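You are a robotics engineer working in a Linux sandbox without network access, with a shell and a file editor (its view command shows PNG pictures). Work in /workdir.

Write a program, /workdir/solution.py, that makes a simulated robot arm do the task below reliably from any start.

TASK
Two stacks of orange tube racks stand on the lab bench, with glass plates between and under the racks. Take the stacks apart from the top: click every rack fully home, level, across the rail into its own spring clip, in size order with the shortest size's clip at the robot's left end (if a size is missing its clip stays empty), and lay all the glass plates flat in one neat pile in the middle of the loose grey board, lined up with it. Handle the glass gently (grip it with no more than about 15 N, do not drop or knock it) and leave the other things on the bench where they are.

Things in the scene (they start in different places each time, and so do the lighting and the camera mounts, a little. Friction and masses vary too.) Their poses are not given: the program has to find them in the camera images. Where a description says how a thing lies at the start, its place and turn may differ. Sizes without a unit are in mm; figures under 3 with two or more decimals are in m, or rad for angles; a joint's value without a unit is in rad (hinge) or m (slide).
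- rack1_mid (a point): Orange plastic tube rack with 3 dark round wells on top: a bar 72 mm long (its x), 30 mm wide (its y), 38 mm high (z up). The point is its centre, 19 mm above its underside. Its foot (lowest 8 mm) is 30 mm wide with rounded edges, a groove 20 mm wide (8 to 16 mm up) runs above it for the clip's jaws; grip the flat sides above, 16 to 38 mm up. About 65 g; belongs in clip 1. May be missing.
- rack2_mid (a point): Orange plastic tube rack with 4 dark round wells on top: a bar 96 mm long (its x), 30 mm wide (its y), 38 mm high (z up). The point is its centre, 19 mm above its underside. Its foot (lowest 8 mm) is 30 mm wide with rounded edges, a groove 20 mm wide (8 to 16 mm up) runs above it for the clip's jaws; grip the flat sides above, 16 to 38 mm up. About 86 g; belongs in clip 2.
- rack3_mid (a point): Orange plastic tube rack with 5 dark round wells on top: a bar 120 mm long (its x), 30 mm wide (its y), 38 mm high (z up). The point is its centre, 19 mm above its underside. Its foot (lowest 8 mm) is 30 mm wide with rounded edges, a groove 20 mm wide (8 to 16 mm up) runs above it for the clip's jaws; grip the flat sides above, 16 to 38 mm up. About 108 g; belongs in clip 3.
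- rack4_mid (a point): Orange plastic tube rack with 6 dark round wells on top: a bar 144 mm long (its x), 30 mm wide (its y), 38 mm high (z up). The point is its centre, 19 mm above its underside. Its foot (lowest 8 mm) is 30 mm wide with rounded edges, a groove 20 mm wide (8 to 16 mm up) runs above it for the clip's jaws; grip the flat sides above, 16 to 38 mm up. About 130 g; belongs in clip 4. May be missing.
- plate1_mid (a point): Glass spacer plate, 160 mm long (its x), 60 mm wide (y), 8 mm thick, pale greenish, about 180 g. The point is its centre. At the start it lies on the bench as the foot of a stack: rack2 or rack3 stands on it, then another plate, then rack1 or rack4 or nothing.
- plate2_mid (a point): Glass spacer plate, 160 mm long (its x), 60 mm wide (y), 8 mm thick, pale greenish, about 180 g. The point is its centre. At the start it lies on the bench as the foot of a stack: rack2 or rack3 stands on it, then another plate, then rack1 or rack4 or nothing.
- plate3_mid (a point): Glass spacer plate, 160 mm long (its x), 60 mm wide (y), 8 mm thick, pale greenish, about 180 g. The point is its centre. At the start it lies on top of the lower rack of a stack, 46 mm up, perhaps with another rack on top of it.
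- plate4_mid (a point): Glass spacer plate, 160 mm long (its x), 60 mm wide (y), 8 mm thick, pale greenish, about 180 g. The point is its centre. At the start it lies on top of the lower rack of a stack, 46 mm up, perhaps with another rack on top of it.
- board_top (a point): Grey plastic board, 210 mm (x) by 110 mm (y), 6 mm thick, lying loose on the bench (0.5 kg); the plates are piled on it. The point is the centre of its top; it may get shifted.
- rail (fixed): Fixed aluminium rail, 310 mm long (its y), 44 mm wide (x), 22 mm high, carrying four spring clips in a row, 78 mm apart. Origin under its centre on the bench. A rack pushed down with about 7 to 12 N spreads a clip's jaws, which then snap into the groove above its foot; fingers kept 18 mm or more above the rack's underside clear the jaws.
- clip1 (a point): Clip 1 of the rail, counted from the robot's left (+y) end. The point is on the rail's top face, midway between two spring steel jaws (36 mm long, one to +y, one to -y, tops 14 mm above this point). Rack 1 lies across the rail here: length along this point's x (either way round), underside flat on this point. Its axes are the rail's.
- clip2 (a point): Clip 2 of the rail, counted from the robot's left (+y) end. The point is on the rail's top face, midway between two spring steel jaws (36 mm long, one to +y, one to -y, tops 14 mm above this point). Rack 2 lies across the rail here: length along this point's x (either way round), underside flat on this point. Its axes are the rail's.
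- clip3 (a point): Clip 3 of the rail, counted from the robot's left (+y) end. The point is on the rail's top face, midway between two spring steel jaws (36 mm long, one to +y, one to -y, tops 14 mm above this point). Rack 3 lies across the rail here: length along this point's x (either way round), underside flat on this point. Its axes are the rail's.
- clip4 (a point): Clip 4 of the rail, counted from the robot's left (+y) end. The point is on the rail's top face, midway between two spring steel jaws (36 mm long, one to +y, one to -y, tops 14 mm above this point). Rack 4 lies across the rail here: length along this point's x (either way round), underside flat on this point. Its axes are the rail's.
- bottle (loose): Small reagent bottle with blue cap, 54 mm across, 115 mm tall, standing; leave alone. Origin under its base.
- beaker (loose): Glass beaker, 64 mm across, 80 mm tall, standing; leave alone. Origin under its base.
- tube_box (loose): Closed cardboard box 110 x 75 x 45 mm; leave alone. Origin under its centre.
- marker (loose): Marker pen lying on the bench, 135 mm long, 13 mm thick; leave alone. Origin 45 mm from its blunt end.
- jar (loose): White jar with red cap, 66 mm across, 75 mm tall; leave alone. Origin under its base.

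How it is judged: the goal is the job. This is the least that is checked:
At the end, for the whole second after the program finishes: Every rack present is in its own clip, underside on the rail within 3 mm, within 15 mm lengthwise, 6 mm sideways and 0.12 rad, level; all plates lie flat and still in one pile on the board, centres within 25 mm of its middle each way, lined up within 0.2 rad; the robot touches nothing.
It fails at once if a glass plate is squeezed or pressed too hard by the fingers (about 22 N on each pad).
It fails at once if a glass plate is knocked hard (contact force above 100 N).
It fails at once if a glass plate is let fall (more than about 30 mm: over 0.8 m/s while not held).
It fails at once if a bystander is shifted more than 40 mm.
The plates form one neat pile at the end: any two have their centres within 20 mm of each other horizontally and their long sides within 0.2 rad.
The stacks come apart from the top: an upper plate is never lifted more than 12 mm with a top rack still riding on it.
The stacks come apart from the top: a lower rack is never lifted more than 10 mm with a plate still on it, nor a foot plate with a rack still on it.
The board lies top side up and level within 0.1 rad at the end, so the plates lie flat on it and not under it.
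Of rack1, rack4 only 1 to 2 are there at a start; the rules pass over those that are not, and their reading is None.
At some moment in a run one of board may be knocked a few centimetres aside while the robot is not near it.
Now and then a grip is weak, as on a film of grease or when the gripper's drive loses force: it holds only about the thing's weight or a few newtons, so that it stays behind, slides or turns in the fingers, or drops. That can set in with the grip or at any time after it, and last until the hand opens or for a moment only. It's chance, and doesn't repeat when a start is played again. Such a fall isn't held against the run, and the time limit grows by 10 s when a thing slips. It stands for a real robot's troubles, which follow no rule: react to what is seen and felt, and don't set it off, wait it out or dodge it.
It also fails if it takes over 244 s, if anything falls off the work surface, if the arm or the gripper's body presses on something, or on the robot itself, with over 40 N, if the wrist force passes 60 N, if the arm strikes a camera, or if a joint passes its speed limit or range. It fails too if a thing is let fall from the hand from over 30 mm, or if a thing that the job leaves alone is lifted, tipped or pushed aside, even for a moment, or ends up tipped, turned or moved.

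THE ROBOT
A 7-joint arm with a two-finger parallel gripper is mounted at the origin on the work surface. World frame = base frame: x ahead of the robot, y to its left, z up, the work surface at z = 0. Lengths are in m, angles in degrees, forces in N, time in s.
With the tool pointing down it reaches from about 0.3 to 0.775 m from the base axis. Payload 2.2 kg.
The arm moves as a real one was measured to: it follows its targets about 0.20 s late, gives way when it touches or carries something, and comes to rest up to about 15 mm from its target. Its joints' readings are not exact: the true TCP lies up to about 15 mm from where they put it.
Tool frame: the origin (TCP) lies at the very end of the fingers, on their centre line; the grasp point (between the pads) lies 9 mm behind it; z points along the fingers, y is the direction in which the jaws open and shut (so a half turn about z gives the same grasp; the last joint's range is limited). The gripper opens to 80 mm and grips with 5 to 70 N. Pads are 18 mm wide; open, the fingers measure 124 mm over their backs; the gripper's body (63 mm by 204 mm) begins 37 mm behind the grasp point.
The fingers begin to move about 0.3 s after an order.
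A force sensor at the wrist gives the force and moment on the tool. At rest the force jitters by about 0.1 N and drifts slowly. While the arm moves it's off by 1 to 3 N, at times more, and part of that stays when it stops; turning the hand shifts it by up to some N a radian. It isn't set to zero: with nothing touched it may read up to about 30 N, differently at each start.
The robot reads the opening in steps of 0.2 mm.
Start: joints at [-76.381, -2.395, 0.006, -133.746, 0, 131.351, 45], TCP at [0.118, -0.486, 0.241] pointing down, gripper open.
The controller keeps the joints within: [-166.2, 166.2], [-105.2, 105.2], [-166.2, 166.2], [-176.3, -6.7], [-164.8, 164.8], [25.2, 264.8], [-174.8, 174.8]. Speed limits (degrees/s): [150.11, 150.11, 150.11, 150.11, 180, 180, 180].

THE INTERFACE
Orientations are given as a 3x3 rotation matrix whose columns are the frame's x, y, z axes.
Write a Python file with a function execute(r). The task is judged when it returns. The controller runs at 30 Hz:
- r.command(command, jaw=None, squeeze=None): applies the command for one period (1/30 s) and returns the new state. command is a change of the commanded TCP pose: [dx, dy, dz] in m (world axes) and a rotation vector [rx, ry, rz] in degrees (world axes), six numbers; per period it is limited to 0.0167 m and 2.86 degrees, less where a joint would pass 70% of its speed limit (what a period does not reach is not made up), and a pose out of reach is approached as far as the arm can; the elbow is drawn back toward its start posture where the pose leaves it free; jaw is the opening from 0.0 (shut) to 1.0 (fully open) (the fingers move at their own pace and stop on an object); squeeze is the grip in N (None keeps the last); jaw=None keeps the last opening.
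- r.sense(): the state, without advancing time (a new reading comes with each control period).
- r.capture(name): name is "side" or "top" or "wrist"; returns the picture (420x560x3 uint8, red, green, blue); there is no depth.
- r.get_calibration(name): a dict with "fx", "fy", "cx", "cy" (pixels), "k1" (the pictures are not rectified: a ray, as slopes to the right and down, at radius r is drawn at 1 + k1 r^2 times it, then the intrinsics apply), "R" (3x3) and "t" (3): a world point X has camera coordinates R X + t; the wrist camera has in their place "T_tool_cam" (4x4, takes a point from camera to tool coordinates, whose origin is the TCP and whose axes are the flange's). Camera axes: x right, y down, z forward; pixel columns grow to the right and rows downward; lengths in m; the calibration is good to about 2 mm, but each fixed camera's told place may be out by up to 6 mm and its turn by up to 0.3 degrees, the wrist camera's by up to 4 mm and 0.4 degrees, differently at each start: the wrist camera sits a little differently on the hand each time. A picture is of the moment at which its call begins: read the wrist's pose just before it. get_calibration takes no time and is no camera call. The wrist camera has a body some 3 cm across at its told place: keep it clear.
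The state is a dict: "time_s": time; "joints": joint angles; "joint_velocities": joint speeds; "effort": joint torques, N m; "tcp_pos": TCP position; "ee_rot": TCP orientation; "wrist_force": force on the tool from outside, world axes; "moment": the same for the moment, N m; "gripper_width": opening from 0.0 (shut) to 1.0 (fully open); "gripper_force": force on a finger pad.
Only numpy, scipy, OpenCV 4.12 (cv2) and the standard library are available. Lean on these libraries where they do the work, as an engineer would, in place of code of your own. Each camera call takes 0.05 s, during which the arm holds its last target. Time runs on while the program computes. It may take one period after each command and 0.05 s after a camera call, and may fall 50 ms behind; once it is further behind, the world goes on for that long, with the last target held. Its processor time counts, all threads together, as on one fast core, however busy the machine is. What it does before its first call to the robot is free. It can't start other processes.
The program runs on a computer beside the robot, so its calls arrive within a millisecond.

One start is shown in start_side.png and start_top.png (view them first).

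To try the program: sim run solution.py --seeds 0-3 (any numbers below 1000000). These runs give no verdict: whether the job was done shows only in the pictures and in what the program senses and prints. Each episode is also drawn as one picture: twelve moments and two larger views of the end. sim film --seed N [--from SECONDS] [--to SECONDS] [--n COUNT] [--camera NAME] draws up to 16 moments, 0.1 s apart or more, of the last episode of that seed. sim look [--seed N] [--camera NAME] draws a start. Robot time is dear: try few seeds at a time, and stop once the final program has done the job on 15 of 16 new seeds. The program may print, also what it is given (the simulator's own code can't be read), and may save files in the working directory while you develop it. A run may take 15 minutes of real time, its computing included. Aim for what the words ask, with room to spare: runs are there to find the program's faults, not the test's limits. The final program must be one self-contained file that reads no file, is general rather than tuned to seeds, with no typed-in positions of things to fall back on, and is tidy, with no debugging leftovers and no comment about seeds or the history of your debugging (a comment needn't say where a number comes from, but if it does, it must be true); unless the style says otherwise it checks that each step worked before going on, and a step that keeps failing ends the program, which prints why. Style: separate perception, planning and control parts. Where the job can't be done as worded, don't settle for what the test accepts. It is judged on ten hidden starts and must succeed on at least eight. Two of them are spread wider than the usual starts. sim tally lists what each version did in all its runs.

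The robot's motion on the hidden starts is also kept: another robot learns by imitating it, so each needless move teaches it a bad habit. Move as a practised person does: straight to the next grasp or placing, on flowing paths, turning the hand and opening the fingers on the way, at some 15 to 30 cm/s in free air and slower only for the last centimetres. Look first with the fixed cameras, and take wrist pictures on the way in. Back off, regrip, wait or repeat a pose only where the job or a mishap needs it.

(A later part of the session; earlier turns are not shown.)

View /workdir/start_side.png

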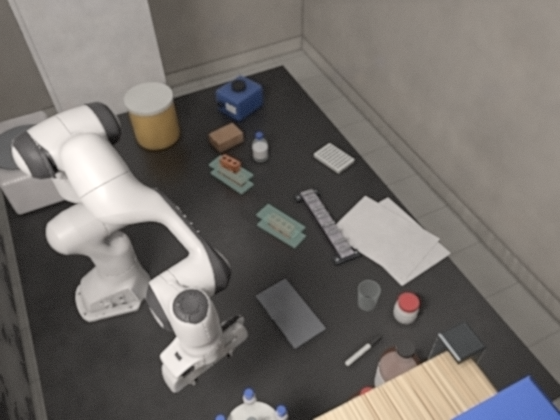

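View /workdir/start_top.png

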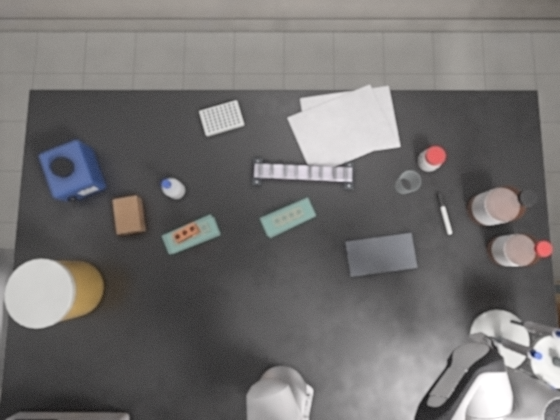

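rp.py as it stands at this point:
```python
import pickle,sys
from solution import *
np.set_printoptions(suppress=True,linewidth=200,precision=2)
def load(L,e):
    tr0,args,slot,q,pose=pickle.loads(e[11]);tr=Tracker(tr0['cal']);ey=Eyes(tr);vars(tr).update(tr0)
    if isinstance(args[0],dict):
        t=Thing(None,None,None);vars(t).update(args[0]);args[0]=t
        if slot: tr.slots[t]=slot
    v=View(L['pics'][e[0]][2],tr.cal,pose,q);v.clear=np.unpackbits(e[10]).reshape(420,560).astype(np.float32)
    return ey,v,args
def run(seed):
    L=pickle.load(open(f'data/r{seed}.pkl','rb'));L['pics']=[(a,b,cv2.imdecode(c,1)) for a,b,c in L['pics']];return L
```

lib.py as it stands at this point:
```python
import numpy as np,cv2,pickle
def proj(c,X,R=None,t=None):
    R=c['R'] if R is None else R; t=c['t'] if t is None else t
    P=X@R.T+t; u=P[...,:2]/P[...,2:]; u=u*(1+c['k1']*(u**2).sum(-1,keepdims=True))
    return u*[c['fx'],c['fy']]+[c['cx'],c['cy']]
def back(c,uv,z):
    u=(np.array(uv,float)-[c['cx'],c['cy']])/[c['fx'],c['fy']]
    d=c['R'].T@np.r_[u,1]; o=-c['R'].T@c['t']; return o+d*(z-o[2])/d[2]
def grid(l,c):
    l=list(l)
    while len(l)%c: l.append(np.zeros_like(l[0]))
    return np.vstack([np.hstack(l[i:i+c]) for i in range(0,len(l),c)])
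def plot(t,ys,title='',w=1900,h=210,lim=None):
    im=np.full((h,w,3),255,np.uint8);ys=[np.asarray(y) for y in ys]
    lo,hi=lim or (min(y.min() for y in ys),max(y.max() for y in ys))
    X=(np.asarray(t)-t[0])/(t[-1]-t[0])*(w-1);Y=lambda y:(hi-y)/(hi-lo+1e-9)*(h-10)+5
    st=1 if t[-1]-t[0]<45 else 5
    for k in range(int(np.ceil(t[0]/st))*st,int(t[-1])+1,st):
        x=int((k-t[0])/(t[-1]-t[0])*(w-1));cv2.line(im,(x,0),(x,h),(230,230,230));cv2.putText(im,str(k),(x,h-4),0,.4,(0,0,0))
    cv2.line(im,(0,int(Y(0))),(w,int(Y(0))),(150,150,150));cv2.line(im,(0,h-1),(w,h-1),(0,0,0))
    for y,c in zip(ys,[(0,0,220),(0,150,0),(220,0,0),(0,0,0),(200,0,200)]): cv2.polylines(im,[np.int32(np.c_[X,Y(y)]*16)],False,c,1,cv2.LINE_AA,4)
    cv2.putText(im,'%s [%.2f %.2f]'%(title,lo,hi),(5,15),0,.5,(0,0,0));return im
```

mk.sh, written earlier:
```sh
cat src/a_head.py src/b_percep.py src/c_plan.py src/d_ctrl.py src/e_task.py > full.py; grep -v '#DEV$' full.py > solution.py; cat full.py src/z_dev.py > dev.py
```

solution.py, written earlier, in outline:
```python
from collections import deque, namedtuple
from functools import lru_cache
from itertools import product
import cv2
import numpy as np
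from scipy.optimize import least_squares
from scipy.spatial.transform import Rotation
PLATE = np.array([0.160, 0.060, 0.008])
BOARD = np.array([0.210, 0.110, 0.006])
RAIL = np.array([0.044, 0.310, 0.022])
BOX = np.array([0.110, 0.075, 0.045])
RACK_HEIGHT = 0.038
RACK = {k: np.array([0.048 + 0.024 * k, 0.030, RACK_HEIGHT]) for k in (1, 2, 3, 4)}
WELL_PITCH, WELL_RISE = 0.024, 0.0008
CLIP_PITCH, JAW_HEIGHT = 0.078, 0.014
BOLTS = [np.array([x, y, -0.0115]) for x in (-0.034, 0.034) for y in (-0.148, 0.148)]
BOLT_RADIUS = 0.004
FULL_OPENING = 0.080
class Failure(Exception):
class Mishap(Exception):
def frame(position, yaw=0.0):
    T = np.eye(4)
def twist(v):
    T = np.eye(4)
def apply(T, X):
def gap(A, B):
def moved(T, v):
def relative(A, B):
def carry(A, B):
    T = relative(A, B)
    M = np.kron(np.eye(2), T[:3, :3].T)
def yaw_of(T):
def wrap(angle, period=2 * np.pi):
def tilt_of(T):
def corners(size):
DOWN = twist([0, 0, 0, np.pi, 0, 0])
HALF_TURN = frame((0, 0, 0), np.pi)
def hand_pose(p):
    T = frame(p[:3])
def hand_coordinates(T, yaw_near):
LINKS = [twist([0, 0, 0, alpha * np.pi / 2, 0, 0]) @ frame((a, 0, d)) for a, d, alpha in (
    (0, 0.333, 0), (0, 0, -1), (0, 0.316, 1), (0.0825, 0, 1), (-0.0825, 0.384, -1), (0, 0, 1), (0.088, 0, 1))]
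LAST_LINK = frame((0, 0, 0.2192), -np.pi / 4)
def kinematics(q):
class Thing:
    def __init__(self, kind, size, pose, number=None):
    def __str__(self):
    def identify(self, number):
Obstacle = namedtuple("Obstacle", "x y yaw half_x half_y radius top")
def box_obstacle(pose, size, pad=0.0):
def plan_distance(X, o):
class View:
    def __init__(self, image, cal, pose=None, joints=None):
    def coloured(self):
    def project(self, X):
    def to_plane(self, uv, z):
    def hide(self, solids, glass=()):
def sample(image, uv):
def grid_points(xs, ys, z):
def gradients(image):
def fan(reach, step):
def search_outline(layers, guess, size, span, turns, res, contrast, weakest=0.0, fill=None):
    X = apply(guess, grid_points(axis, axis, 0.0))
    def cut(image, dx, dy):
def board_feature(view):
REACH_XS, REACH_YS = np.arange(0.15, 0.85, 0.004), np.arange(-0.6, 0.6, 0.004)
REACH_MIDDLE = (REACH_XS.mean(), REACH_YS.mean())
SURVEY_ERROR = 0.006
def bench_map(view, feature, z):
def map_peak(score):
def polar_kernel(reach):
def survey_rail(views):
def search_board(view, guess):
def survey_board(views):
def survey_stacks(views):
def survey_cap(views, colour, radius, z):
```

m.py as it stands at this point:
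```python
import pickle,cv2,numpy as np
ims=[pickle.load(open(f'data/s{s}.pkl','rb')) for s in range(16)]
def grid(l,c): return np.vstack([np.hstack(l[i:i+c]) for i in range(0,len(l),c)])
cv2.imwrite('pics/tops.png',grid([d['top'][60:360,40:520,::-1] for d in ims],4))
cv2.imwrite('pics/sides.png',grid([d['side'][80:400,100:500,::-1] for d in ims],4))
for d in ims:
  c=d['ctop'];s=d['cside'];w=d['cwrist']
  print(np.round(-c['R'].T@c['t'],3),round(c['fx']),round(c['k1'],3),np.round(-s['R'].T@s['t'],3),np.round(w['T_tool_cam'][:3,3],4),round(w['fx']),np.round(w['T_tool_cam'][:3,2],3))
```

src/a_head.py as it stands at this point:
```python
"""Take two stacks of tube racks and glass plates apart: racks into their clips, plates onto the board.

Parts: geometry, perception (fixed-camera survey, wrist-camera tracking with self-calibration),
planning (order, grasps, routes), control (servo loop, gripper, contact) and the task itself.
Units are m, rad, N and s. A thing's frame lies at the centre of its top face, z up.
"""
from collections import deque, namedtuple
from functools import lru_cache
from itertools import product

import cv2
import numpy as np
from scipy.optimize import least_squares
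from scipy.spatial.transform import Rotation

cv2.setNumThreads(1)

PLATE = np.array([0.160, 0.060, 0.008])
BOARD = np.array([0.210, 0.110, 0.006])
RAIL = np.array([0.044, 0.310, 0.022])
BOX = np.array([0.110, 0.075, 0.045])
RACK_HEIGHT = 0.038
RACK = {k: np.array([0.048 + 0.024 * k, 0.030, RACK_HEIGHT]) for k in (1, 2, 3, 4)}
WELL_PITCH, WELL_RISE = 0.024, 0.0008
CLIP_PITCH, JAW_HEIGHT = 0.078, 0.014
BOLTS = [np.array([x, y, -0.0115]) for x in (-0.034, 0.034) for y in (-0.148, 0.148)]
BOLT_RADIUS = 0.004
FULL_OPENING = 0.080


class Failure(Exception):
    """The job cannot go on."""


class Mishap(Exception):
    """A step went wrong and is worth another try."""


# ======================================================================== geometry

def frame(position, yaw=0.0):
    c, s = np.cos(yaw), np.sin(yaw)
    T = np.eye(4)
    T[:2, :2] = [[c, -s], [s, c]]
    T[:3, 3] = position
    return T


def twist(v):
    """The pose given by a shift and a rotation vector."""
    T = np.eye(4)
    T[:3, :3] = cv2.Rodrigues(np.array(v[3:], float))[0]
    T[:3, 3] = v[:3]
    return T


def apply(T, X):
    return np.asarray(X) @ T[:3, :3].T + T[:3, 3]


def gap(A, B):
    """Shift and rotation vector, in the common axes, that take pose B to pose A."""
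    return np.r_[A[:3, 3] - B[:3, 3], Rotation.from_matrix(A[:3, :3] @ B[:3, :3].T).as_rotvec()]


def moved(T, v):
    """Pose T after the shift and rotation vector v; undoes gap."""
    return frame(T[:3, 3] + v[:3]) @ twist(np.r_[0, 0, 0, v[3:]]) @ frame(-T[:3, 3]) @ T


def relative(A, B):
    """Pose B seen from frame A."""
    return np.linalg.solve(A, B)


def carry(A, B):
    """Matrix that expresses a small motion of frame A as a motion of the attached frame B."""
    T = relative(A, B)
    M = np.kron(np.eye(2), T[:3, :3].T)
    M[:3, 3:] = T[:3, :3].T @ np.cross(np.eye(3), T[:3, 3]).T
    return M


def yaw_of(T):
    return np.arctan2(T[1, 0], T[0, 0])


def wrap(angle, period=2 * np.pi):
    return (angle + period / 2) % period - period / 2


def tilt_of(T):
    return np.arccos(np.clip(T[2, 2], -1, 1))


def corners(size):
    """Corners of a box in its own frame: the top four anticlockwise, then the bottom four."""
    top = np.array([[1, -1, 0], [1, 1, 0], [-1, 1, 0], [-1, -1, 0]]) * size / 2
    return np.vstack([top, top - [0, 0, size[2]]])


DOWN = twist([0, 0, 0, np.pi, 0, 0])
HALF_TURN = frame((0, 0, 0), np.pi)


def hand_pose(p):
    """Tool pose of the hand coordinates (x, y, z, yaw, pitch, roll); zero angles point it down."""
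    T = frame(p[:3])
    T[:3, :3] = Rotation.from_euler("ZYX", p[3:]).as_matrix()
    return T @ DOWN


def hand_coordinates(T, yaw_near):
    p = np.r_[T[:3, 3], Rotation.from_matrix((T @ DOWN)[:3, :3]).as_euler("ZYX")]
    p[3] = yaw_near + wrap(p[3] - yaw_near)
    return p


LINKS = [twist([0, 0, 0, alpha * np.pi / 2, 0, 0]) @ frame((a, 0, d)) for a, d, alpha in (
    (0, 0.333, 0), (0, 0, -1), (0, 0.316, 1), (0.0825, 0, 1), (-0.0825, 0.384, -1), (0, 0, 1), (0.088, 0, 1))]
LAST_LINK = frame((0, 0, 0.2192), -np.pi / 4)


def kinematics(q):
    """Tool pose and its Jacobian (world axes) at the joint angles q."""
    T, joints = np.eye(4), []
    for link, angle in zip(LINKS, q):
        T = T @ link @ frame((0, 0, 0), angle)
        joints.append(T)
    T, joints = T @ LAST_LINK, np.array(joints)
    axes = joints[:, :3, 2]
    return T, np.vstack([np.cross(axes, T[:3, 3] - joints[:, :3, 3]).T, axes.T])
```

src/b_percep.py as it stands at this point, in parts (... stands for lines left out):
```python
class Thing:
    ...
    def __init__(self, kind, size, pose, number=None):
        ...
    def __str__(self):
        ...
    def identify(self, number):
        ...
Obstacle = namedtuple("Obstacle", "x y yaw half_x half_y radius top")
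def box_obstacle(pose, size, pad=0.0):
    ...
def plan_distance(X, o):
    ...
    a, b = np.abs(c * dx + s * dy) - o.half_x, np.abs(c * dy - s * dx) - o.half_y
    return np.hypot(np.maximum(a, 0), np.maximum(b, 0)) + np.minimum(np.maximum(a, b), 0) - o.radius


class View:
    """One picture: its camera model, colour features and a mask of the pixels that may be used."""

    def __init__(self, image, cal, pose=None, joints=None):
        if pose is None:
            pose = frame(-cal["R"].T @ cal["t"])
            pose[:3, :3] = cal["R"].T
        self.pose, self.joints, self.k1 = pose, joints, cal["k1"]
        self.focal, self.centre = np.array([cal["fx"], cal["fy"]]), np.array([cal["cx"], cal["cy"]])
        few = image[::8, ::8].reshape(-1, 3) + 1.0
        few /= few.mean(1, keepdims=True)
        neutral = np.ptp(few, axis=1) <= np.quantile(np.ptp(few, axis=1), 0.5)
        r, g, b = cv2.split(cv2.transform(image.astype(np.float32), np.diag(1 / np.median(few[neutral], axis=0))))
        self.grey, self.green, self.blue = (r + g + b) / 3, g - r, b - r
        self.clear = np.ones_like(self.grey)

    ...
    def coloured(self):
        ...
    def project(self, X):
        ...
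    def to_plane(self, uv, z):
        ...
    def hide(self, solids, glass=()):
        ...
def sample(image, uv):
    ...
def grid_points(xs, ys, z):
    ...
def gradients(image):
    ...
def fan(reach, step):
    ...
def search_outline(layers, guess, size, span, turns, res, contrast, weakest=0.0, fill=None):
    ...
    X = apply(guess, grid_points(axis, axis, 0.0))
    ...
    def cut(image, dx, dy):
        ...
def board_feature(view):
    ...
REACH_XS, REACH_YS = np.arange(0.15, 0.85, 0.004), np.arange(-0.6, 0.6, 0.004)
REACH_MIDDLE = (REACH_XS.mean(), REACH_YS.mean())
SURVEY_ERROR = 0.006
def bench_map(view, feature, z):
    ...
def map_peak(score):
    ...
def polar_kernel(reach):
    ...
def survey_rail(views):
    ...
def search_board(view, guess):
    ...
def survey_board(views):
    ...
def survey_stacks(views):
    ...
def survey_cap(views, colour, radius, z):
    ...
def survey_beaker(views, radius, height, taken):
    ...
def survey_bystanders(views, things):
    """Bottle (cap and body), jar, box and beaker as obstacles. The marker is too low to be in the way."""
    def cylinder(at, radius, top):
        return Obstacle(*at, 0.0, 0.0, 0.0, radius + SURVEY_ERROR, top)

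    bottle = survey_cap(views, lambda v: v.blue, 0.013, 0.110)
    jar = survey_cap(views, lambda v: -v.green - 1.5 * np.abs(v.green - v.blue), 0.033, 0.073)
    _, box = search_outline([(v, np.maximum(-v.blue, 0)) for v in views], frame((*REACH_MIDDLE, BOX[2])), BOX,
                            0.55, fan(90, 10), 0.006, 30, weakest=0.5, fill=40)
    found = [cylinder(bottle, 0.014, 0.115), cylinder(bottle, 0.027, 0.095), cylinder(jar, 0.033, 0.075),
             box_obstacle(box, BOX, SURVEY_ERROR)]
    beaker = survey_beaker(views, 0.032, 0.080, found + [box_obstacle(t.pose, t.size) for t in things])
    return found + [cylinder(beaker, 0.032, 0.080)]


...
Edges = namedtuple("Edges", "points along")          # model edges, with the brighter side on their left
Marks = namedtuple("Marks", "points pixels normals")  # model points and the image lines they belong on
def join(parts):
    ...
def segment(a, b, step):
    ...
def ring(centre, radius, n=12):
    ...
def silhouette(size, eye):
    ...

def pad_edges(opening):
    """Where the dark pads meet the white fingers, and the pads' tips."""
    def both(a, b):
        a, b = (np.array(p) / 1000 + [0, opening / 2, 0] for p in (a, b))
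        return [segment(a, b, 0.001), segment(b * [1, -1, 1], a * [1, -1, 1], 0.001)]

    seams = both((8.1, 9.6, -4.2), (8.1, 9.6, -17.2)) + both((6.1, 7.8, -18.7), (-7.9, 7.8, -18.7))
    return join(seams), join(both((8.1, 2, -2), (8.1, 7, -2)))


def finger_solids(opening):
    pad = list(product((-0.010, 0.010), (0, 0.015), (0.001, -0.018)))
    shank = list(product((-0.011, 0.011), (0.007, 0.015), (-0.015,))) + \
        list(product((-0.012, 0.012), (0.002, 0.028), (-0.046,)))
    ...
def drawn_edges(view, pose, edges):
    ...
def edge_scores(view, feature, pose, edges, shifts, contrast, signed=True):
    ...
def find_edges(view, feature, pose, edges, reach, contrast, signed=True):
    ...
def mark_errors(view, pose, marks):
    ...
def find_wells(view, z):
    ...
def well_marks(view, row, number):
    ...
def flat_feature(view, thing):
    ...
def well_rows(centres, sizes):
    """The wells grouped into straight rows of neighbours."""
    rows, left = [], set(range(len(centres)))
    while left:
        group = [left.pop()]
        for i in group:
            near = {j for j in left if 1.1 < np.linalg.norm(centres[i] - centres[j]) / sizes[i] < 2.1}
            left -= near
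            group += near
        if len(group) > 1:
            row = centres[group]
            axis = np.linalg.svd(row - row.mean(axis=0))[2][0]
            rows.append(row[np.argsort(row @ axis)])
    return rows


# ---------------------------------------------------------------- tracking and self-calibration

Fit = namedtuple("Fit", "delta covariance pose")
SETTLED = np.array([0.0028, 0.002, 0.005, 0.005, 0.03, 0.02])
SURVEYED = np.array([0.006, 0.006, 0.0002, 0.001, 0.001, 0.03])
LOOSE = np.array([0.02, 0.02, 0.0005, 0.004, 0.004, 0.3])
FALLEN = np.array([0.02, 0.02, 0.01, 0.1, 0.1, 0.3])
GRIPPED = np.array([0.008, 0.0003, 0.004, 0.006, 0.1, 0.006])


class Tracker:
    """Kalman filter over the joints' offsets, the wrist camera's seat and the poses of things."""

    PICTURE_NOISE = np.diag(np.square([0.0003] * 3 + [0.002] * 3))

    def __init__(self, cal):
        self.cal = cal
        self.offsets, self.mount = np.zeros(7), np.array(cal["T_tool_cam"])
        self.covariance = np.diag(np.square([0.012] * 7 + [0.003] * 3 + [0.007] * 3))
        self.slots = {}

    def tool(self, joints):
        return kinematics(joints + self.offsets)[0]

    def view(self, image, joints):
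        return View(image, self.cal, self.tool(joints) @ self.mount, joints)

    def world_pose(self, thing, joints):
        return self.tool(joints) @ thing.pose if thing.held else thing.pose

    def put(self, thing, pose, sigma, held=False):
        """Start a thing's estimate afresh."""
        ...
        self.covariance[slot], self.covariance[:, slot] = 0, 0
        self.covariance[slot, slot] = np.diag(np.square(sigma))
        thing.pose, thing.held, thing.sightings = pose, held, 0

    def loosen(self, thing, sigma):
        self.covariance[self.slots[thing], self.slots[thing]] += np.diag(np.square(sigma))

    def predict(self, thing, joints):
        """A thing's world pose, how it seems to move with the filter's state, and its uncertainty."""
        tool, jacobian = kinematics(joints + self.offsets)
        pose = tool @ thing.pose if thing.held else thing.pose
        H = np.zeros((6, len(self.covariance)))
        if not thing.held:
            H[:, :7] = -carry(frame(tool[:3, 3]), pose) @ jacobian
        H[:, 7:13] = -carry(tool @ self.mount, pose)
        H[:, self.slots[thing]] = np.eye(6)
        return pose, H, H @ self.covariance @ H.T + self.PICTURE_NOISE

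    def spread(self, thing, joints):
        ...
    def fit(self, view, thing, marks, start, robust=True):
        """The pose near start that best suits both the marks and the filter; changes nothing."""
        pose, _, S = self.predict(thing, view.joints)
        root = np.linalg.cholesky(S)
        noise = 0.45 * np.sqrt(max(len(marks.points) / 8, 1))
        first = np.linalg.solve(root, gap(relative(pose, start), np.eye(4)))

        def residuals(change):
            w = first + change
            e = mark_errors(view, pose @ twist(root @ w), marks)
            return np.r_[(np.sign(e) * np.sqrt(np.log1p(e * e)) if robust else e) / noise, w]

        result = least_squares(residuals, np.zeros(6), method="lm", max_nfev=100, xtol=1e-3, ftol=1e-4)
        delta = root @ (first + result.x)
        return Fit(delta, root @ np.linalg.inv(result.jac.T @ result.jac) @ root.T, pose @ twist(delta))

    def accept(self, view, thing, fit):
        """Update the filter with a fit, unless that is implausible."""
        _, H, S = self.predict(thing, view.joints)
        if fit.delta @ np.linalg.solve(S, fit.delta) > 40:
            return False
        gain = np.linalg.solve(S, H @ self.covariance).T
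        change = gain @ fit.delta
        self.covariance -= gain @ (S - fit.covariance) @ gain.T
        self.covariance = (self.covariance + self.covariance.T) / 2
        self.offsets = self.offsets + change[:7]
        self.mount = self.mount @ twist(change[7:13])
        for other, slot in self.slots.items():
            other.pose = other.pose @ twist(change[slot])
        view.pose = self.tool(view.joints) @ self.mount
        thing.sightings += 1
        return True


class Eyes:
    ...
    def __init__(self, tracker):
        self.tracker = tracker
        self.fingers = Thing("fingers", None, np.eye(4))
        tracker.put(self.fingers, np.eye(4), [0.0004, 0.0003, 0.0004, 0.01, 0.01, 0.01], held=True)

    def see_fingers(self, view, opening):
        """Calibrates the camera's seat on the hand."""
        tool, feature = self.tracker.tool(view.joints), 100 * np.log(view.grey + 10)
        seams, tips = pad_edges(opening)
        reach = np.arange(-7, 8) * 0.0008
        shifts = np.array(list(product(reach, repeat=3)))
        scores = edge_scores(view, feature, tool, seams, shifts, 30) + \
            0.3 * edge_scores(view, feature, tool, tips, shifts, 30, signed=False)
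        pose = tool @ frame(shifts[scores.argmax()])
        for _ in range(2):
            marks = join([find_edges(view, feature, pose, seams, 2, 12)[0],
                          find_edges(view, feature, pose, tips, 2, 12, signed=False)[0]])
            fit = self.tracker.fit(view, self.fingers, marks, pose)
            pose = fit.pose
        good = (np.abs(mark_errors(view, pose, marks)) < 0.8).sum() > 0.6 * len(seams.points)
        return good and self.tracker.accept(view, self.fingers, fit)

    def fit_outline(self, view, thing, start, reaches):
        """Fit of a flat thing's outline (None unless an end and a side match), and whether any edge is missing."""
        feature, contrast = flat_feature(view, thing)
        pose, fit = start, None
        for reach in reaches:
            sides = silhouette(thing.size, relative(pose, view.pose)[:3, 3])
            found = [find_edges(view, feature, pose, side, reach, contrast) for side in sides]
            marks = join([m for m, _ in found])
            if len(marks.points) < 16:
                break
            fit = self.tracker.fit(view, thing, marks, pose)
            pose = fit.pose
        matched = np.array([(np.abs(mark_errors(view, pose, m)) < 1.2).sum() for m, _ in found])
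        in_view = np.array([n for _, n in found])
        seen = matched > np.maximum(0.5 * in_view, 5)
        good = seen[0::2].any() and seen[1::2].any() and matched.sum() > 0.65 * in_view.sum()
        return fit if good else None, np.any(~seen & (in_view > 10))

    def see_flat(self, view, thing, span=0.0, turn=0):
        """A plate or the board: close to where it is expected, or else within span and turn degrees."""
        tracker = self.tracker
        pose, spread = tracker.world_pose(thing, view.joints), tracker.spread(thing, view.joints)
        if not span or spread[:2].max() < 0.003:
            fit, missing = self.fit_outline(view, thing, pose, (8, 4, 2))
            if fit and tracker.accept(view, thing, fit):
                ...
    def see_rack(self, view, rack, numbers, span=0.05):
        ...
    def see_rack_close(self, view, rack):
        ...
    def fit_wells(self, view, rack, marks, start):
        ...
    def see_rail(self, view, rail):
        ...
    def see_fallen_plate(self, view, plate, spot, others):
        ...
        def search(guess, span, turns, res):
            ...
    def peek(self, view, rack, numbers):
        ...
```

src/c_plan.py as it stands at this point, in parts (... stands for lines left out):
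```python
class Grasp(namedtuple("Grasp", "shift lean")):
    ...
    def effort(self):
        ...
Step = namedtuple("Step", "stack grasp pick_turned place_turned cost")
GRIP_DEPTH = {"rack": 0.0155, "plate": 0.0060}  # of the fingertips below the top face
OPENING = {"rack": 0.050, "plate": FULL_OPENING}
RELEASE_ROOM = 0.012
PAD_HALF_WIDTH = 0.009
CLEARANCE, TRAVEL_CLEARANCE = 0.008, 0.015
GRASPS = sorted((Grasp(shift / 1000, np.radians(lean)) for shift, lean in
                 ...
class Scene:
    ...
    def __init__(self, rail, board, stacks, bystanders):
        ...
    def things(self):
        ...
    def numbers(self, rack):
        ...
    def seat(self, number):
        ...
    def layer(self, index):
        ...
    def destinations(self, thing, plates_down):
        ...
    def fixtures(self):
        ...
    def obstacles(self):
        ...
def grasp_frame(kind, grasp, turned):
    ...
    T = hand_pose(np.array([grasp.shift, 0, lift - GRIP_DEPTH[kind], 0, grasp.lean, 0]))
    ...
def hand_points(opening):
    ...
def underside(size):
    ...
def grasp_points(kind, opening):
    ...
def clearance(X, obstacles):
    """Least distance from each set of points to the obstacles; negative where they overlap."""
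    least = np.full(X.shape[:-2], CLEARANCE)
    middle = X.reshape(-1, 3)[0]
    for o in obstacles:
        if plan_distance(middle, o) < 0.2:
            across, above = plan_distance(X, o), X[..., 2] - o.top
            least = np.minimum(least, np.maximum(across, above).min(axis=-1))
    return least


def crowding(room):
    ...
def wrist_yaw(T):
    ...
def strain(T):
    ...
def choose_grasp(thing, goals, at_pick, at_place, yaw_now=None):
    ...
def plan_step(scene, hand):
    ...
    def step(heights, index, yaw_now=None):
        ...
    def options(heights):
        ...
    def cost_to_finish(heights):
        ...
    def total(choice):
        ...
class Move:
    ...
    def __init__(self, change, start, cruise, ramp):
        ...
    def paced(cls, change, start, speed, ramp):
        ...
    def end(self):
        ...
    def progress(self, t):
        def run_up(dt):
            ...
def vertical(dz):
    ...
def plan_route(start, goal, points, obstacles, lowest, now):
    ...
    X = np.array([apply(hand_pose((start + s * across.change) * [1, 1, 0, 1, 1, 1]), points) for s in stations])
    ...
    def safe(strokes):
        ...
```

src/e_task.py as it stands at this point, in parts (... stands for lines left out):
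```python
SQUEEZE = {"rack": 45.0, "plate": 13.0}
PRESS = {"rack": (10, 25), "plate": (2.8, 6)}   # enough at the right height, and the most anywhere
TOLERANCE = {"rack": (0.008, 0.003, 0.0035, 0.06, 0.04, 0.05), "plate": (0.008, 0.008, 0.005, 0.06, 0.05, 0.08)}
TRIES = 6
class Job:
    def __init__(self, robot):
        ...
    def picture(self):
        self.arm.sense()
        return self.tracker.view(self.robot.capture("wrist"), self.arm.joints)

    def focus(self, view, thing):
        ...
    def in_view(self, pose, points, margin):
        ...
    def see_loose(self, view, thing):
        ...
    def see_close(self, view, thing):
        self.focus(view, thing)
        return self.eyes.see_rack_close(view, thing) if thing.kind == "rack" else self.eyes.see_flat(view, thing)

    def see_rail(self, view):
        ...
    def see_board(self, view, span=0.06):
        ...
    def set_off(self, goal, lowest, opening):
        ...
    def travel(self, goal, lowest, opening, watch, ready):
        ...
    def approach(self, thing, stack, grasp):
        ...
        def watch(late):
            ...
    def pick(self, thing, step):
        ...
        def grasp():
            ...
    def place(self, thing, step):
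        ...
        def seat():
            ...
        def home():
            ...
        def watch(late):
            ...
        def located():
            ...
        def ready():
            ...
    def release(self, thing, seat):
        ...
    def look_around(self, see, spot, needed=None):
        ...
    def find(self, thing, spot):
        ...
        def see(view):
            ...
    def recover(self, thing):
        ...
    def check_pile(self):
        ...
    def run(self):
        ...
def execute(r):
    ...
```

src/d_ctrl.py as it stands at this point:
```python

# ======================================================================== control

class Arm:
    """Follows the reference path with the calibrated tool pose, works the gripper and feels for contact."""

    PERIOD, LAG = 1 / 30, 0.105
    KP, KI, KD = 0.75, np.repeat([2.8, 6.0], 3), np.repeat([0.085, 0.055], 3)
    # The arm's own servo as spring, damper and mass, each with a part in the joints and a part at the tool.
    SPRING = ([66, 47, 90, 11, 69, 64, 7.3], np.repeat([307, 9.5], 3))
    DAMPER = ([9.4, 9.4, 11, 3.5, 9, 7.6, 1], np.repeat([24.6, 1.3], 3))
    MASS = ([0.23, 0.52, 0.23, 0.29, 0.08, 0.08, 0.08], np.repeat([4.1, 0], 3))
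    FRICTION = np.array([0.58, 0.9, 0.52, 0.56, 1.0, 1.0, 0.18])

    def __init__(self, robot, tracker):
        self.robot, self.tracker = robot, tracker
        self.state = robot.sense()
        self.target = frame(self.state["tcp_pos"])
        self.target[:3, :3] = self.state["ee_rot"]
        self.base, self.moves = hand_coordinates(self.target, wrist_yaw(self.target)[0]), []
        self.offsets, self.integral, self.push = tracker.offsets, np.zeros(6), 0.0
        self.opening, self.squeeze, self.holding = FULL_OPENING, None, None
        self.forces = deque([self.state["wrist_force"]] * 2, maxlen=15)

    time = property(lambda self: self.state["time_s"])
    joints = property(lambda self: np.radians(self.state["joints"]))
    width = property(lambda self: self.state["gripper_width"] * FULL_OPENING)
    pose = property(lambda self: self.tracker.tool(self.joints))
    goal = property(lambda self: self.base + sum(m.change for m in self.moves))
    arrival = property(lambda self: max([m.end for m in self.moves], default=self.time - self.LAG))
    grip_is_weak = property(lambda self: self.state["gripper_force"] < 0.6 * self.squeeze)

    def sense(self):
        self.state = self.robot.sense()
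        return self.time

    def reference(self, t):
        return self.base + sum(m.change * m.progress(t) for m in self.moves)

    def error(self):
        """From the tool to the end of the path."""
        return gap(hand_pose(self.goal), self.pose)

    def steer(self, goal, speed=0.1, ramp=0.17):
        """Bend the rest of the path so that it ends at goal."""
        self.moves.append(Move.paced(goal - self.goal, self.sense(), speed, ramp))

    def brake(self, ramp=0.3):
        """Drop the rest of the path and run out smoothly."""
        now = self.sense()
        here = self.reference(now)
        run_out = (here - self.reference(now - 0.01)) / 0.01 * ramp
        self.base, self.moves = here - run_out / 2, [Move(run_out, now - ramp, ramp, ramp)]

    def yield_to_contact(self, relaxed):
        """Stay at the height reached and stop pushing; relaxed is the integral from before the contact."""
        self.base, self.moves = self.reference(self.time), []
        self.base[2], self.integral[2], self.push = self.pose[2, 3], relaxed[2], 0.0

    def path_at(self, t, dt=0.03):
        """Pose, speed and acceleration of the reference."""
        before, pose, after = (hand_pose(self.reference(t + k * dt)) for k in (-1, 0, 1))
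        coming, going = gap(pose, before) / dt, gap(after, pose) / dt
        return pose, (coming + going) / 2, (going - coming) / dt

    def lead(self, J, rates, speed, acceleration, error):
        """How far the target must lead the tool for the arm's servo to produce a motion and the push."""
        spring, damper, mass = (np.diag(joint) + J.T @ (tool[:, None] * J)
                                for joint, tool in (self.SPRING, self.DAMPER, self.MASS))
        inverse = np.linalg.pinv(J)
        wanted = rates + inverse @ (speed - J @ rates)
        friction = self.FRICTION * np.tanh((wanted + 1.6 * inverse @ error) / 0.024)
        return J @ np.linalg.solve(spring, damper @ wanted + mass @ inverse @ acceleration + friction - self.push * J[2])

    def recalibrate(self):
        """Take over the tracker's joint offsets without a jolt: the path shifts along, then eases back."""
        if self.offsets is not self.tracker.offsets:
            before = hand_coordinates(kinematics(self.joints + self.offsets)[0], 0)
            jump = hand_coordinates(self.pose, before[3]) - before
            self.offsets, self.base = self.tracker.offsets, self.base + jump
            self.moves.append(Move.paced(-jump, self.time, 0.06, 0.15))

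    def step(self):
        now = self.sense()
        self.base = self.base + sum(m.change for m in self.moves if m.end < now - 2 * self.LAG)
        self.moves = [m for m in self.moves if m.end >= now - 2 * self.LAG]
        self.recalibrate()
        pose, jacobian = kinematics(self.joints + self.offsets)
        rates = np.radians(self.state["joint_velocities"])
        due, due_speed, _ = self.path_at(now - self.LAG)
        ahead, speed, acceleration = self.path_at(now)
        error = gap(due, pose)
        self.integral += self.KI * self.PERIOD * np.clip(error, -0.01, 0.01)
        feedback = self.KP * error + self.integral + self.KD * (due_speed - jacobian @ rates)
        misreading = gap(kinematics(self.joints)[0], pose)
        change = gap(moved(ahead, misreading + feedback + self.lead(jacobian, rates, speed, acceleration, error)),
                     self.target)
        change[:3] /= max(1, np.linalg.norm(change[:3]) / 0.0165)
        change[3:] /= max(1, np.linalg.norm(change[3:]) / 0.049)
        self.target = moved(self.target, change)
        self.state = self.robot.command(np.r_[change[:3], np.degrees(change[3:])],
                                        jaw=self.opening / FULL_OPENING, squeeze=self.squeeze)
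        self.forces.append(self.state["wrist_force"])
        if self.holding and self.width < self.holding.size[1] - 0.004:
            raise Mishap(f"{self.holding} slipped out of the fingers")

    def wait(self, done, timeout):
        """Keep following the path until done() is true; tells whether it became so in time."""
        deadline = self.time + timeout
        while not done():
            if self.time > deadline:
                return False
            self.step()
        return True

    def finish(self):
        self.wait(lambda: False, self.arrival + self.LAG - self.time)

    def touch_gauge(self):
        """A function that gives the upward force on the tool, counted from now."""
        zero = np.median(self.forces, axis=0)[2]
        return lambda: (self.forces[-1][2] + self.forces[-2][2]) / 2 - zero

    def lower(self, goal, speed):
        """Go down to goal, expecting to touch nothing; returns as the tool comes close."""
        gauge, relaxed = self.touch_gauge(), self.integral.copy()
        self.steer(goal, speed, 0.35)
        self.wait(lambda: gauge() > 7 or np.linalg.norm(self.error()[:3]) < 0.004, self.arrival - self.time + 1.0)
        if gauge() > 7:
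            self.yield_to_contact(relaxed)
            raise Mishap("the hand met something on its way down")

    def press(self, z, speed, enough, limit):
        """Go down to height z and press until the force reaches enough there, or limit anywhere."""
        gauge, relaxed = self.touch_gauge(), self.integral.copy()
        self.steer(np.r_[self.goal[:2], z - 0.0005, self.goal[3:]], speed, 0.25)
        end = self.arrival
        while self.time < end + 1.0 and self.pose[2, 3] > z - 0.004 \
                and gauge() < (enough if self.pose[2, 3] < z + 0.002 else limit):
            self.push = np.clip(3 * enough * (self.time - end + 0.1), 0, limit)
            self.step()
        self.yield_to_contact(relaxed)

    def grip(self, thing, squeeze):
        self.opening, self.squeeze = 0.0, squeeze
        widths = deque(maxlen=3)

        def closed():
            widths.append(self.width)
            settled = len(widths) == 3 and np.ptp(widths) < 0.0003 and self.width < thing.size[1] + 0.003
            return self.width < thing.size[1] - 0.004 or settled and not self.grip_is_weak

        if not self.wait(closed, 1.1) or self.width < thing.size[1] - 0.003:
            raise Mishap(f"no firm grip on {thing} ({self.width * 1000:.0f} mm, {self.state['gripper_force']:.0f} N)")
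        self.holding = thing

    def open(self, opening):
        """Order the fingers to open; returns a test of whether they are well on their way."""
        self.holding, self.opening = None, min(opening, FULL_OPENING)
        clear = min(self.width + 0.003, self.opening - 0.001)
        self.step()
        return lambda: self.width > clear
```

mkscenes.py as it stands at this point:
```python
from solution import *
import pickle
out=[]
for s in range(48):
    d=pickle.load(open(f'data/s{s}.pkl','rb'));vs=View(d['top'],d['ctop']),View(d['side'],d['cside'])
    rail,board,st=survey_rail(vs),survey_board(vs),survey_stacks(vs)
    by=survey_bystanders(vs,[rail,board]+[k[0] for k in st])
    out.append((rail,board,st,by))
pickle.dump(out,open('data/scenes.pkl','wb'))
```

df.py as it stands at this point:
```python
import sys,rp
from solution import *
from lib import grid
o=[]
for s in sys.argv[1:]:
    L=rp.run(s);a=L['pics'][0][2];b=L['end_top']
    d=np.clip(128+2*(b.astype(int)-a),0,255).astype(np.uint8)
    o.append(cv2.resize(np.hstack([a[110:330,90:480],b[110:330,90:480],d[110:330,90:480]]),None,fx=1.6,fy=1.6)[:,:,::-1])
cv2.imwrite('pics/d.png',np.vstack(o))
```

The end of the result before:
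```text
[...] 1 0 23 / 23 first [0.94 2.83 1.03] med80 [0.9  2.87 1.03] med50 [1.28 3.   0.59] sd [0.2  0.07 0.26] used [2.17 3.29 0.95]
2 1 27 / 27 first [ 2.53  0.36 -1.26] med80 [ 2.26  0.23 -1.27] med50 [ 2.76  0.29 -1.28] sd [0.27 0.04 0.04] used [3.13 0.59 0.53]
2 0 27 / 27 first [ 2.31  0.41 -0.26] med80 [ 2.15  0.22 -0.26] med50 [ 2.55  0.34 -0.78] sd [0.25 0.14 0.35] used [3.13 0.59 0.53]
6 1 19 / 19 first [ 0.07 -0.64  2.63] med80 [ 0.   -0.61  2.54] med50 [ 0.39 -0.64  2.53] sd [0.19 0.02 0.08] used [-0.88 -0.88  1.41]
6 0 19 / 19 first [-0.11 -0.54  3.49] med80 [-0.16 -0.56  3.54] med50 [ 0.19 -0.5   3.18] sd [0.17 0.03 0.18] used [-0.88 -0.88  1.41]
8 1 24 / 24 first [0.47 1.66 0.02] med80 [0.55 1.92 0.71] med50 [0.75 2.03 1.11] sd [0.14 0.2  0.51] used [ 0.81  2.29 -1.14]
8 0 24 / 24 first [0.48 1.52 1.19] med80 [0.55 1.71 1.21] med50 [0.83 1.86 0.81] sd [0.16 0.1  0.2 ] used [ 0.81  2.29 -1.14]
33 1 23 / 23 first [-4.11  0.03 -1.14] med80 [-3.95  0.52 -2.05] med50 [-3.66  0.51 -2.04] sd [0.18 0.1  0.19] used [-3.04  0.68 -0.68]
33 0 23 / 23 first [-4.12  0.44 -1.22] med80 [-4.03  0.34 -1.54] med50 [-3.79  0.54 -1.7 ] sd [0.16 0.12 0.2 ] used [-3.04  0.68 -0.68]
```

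```bash
cd /workdir && cat > t14.py <<'E'
from rp import *
import solution
src=open('t13.py').read();exec(src[src.index('def edges'):src.index('for seed')])
d=pickle.load(open('data/s0.pkl','rb'));print(d.keys())
for lower in (1,0):
    solution.pad_edges=lambda o:edges(o,lower);R=[]
    for s in range(48):
        d=pickle.load(open(f'data/s{s}.pkl','rb'))
        tr=Tracker(d['cwrist']);ey=Eyes(tr);m=tr.mount
        if ey.see_fingers(tr.view(d['wrist'],np.radians([-76.381,-2.395,0.006,-133.746,0,131.351,45])),.08): R.append(gap(tr.mount,m)*1e3)
    R=np.array(R);print(len(R),R.mean(0),R.std(0),R.min(0),R.max(0),np.linalg.norm(R[:,:3],axis=1).max())
E
python3 t14.py; cat src/touch.py
```

```text
dict_keys(['s', 'top', 'ctop', 'side', 'cside', 'wrist', 'cwrist', 'top2'])
48 [ 0.2   0.9  -0.49 -0.27  0.11 -0.4 ] [1.84 1.37 1.74 1.74 1.04 1.45] [-3.77 -2.14 -5.13 -4.18 -2.13 -5.01] [4.52 3.81 2.27 4.25 2.2  2.56] 7.167605926070572
48 [-0.1   0.99  0.38 -0.12  0.5  -0.32] [1.73 1.29 1.65 1.21 1.12 1.2 ] [-3.63 -1.6  -2.7  -3.4  -1.9  -2.36] [2.68 3.64 3.3  2.93 2.74 3.16] 4.725020947191515
_cp = Job.check_pile
def _touch(self):
    _cp(self); a = self.arm
    g = a.goal; g[:2] = self.taken_from[1][:2, 3]; g[2] = .015; g[4:] = 0
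    self.set_off(g, .1, .08); a.finish(); a.wait(lambda: False, .5); a.press(0.0, .012, 3, 3); print('touch z', a.pose[2, 3] * 1000); a.steer(g); a.finish()
Job.check_pile = _touch
```

```bash
cd /workdir && cp -r src src_v10 && cat > ed.py <<'E'
def sub(f,*pairs):
    p='src/'+f;s=open(p).read()
    for a,b in zip(pairs[::2],pairs[1::2]):
        assert s.count(a)==1,(f,s.count(a),a)
        s=s.replace(a,b)
    open(p,'w').write(s)
E
cat > e1.py <<'E'
from ed import sub
sub('a_head.py',"BOX = np.array([0.110, 0.075, 0.045])\n","BOX = np.array([0.110, 0.075, 0.045])\nMARKER_BARREL = np.array([0.090, 0.013, 0.013])\n")
sub('b_percep.py',
"def __init__(self, image, cal, pose=None, joints=None):","def __init__(self, image, cal, pose=None, joints=None, rates=None):",
"self.pose, self.joints, self.k1 = pose, joints, cal[\"k1\"]","self.pose, self.joints, self.rates, self.k1 = pose, joints, rates, cal[\"k1\"]",
'"""Bottle (cap and body), jar, box and beaker as obstacles. The marker is too low to be in the way."""','"""Bottle (cap and body), jar, box, marker and beaker as obstacles."""',
"""    found = [cylinder(bottle, 0.014, 0.115), cylinder(bottle, 0.027, 0.095), cylinder(jar, 0.033, 0.075),
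             box_obstacle(box, BOX, SURVEY_ERROR)]
""","""    _, marker = search_outline([(v, v.grey) for v in views], frame((*REACH_MIDDLE, MARKER_BARREL[2] / 2)),
                               MARKER_BARREL, 0.55, fan(90, 10), 0.005, 40, weakest=0.2)
    found = [cylinder(bottle, 0.014, 0.115), cylinder(bottle, 0.027, 0.095), cylinder(jar, 0.033, 0.075),
             box_obstacle(box, BOX, SURVEY_ERROR),
             box_obstacle(marker @ frame((0, 0, MARKER_BARREL[2] / 2)), MARKER_BARREL * [2, 1, 1], SURVEY_ERROR)]
""",
"""    seams = both((8.1, 9.6, -4.2), (8.1, 9.6, -17.2)) + both((6.1, 7.8, -18.7), (-7.9, 7.8, -18.7))
    return join(seams), join(both((8.1, 2, -2), (8.1, 7, -2)))
""","""    return both((8.1, 9.6, -5.6), (8.1, 9.6, -18.6), 0.001), both((8.1, 2, -3.4), (8.1, 7, -3.4), 0.0005)
""",
"    def both(a, b):","    def both(a, b, step):",
"return [segment(a, b, 0.001), segment(b * [1, -1, 1], a * [1, -1, 1], 0.001)]","return join([segment(a, b, step), segment(b * [1, -1, 1], a * [1, -1, 1], step)])",
'''"""Kalman filter over the joints' offsets, the wrist camera's seat and the poses of things."""''',
'''"""Kalman filter over the joints' offsets, the wrist camera's seat and lag, and the poses of things."""''',
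"    PICTURE_NOISE = np.diag(np.square([0.0003] * 3 + [0.002] * 3))\n","    PICTURE_NOISE = np.diag(np.square([0.0003] * 3 + [0.002] * 3))\n    DRIFT = np.eye(7) * 0.0002 ** 2\n",
"self.offsets, self.mount = np.zeros(7), np.array(cal[\"T_tool_cam\"])","self.offsets, self.mount, self.lag = np.zeros(7), np.array(cal[\"T_tool_cam\"]), 0.002",
"[0.003] * 3 + [0.007] * 3))","[0.003] * 3 + [0.007] * 3 + [0.003]))",
"""    def view(self, image, joints):
        return View(image, self.cal, self.tool(joints) @ self.mount, joints)
""","""    def view(self, image, joints, rates):
        joints = joints - self.lag * rates
        return View(image, self.cal, self.tool(joints) @ self.mount, joints, rates)
""",
"def predict(self, thing, joints):","def predict(self, thing, joints, rates=np.zeros(7)):",
"""            H[:, :7] = -carry(frame(tool[:3, 3]), pose) @ jacobian
""","""            H[:, :7] = -carry(frame(tool[:3, 3]), pose) @ jacobian
            H[:, 13] = -H[:, :7] @ rates
""",
"pose, _, S = self.predict(thing, view.joints)","pose, _, S = self.predict(thing, view.joints, view.rates)",
"_, H, S = self.predict(thing, view.joints)","_, H, S = self.predict(thing, view.joints, view.rates)",
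"""        self.offsets = self.offsets + change[:7]
""","""        self.covariance[:7, :7] += self.DRIFT * (not thing.held)
        self.offsets, self.lag = self.offsets + change[:7], self.lag + change[13]
""",
"""        view.pose = self.tool(view.joints) @ self.mount
""","""        view.joints = view.joints - change[13] * view.rates
        view.pose = self.tool(view.joints) @ self.mount
""",
"[0.0004, 0.0003, 0.0004, 0.01, 0.01, 0.01]","[0.0001] * 3 + [0.01] * 3",
"reach = np.arange(-7, 8) * 0.0008","reach = np.arange(-1, 2) * 0.0004 if self.fingers.sightings else np.arange(-7, 8) * 0.0008",
"> 0.6 * len(seams.points)","> 0.7 * (len(seams.points) + len(tips.points))",
'''    def fit_outline(self, view, thing, start, reaches):
        """Fit of a flat thing's outline (None unless an end and a side match), and whether any edge is missing."""
        feature, contrast = flat_feature(view, thing)
        pose, fit = start, None
        for reach in reaches:
            sides = silhouette(thing.size, relative(pose, view.pose)[:3, 3])
            found = [find_edges(view, feature, pose, side, reach, contrast) for side in sides]
            marks = join([m for m, _ in found])
            if len(marks.points) < 16:
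                break
            fit = self.tracker.fit(view, thing, marks, pose)
            pose = fit.pose
        matched = np.array([(np.abs(mark_errors(view, pose, m)) < 1.2).sum() for m, _ in found])
        in_view = np.array([n for _, n in found])
        seen = matched > np.maximum(0.5 * in_view, 5)
        good = seen[0::2].any() and seen[1::2].any() and matched.sum() > 0.65 * in_view.sum()
        return fit if good else None, np.any(~seen & (in_view > 10))

    def see_flat(self, view, thing, span=0.0, turn=0):
''','''    def fit_outline(self, view, thing, start, reaches, close=False):
        """Fit of a flat thing's outline, or None, and whether any edge is missing.

        An end and a side must match; from close by, both sides will do as well.
        """
        feature, contrast = flat_feature(view, thing)
        pose, fit = start, None
        for reach in reaches:
            sides = silhouette(thing.size, relative(pose, view.pose)[:3, 3])
            found = [find_edges(view, feature, pose, side, reach, contrast) for side in sides]
            marks = join([m for m, _ in found])
            if len(marks.points) < 16:
                break
            fit = self.tracker.fit(view, thing, marks, pose)
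            pose = fit.pose
        matched = np.array([(np.abs(mark_errors(view, pose, m)) < 1.2).sum() for m, _ in found])
        in_view = np.array([n for _, n in found])
        seen = matched > np.maximum(0.5 * in_view, 5)
        good = seen[0::2].any() and seen[1::2].any() and matched.sum() > 0.65 * in_view.sum()
        return fit if good or close and seen[1::2].all() else None, np.any(~seen & (in_view > 10))

    def see_plate_close(self, view, plate):
        """A plate between the fingers."""
        fit, _ = self.fit_outline(view, plate, self.tracker.world_pose(plate, view.joints), (12, 5, 2), close=True)
        return bool(fit) and self.tracker.accept(view, plate, fit)

    def see_flat(self, view, thing, span=0.0, turn=0):
''')
sub('c_plan.py',"    middle = X.reshape(-1, 3)[0]\n","    middle = X.reshape(-1, 3).mean(axis=0)\n","plan_distance(middle, o) < 0.2:","plan_distance(middle, o) < 0.22:")
sub('e_task.py',"self.robot.capture(\"wrist\"), self.arm.joints)","self.robot.capture(\"wrist\"), self.arm.joints, self.arm.rates)",
"return self.eyes.see_rack_close(view, thing) if thing.kind == \"rack\" else self.eyes.see_flat(view, thing)",
"return (self.eyes.see_rack_close if thing.kind == \"rack\" else self.eyes.see_plate_close)(view, thing)")
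sub('d_ctrl.py',"    width = property(","    rates = property(lambda self: np.radians(self.state[\"joint_velocities\"]))\n    width = property(",
"        rates = np.radians(self.state[\"joint_velocities\"])\n        due","        rates = self.rates\n        due")
E
python3 e1.py && sh mk.sh && cat > t15.py <<'E'
from solution import *
from lib import grid
import pickle,time
o=[];out=[];R=[]
for s in range(48):
    d=pickle.load(open(f'data/s{s}.pkl','rb'));t0=time.process_time();vs=View(d['top'],d['ctop']),View(d['side'],d['cside'])
    rail,board,st=survey_rail(vs),survey_board(vs),survey_stacks(vs)
    by=survey_bystanders(vs,[rail,board]+[k[0] for k in st]);out.append((rail,board,st,by));dt=time.process_time()-t0
    m=by[4];im=d['top'][:,:,::-1].copy()
    cv2.polylines(im,[np.int32(vs[0].project(apply(frame((m.x,m.y,.01),m.yaw),corners(np.array([.19,.03,0]))[:4])))],True,(0,0,255),1)
    o.append(cv2.resize(im[100:380,80:520],None,fx=.55,fy=.55,interpolation=cv2.INTER_AREA))
    tr=Tracker(d['cwrist']);ey=Eyes(tr);m=tr.mount
    if ey.see_fingers(tr.view(d['wrist'],np.radians([-76.381,-2.395,0.006,-133.746,0,131.351,45]),np.zeros(7)),.08): R.append(gap(tr.mount,m)*1e3)
print(dt,len(R),np.mean(R,0).round(2));pickle.dump(out,open('data/scenes.pkl','wb'));cv2.imwrite('pics/d.png',grid(o,8))
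E
python3 t15.py
```

View /workdir/pics/d.png

```text
0.2995993299999995 48 [-0.07  1.   -0.92  0.   -0.08 -0.36]
```

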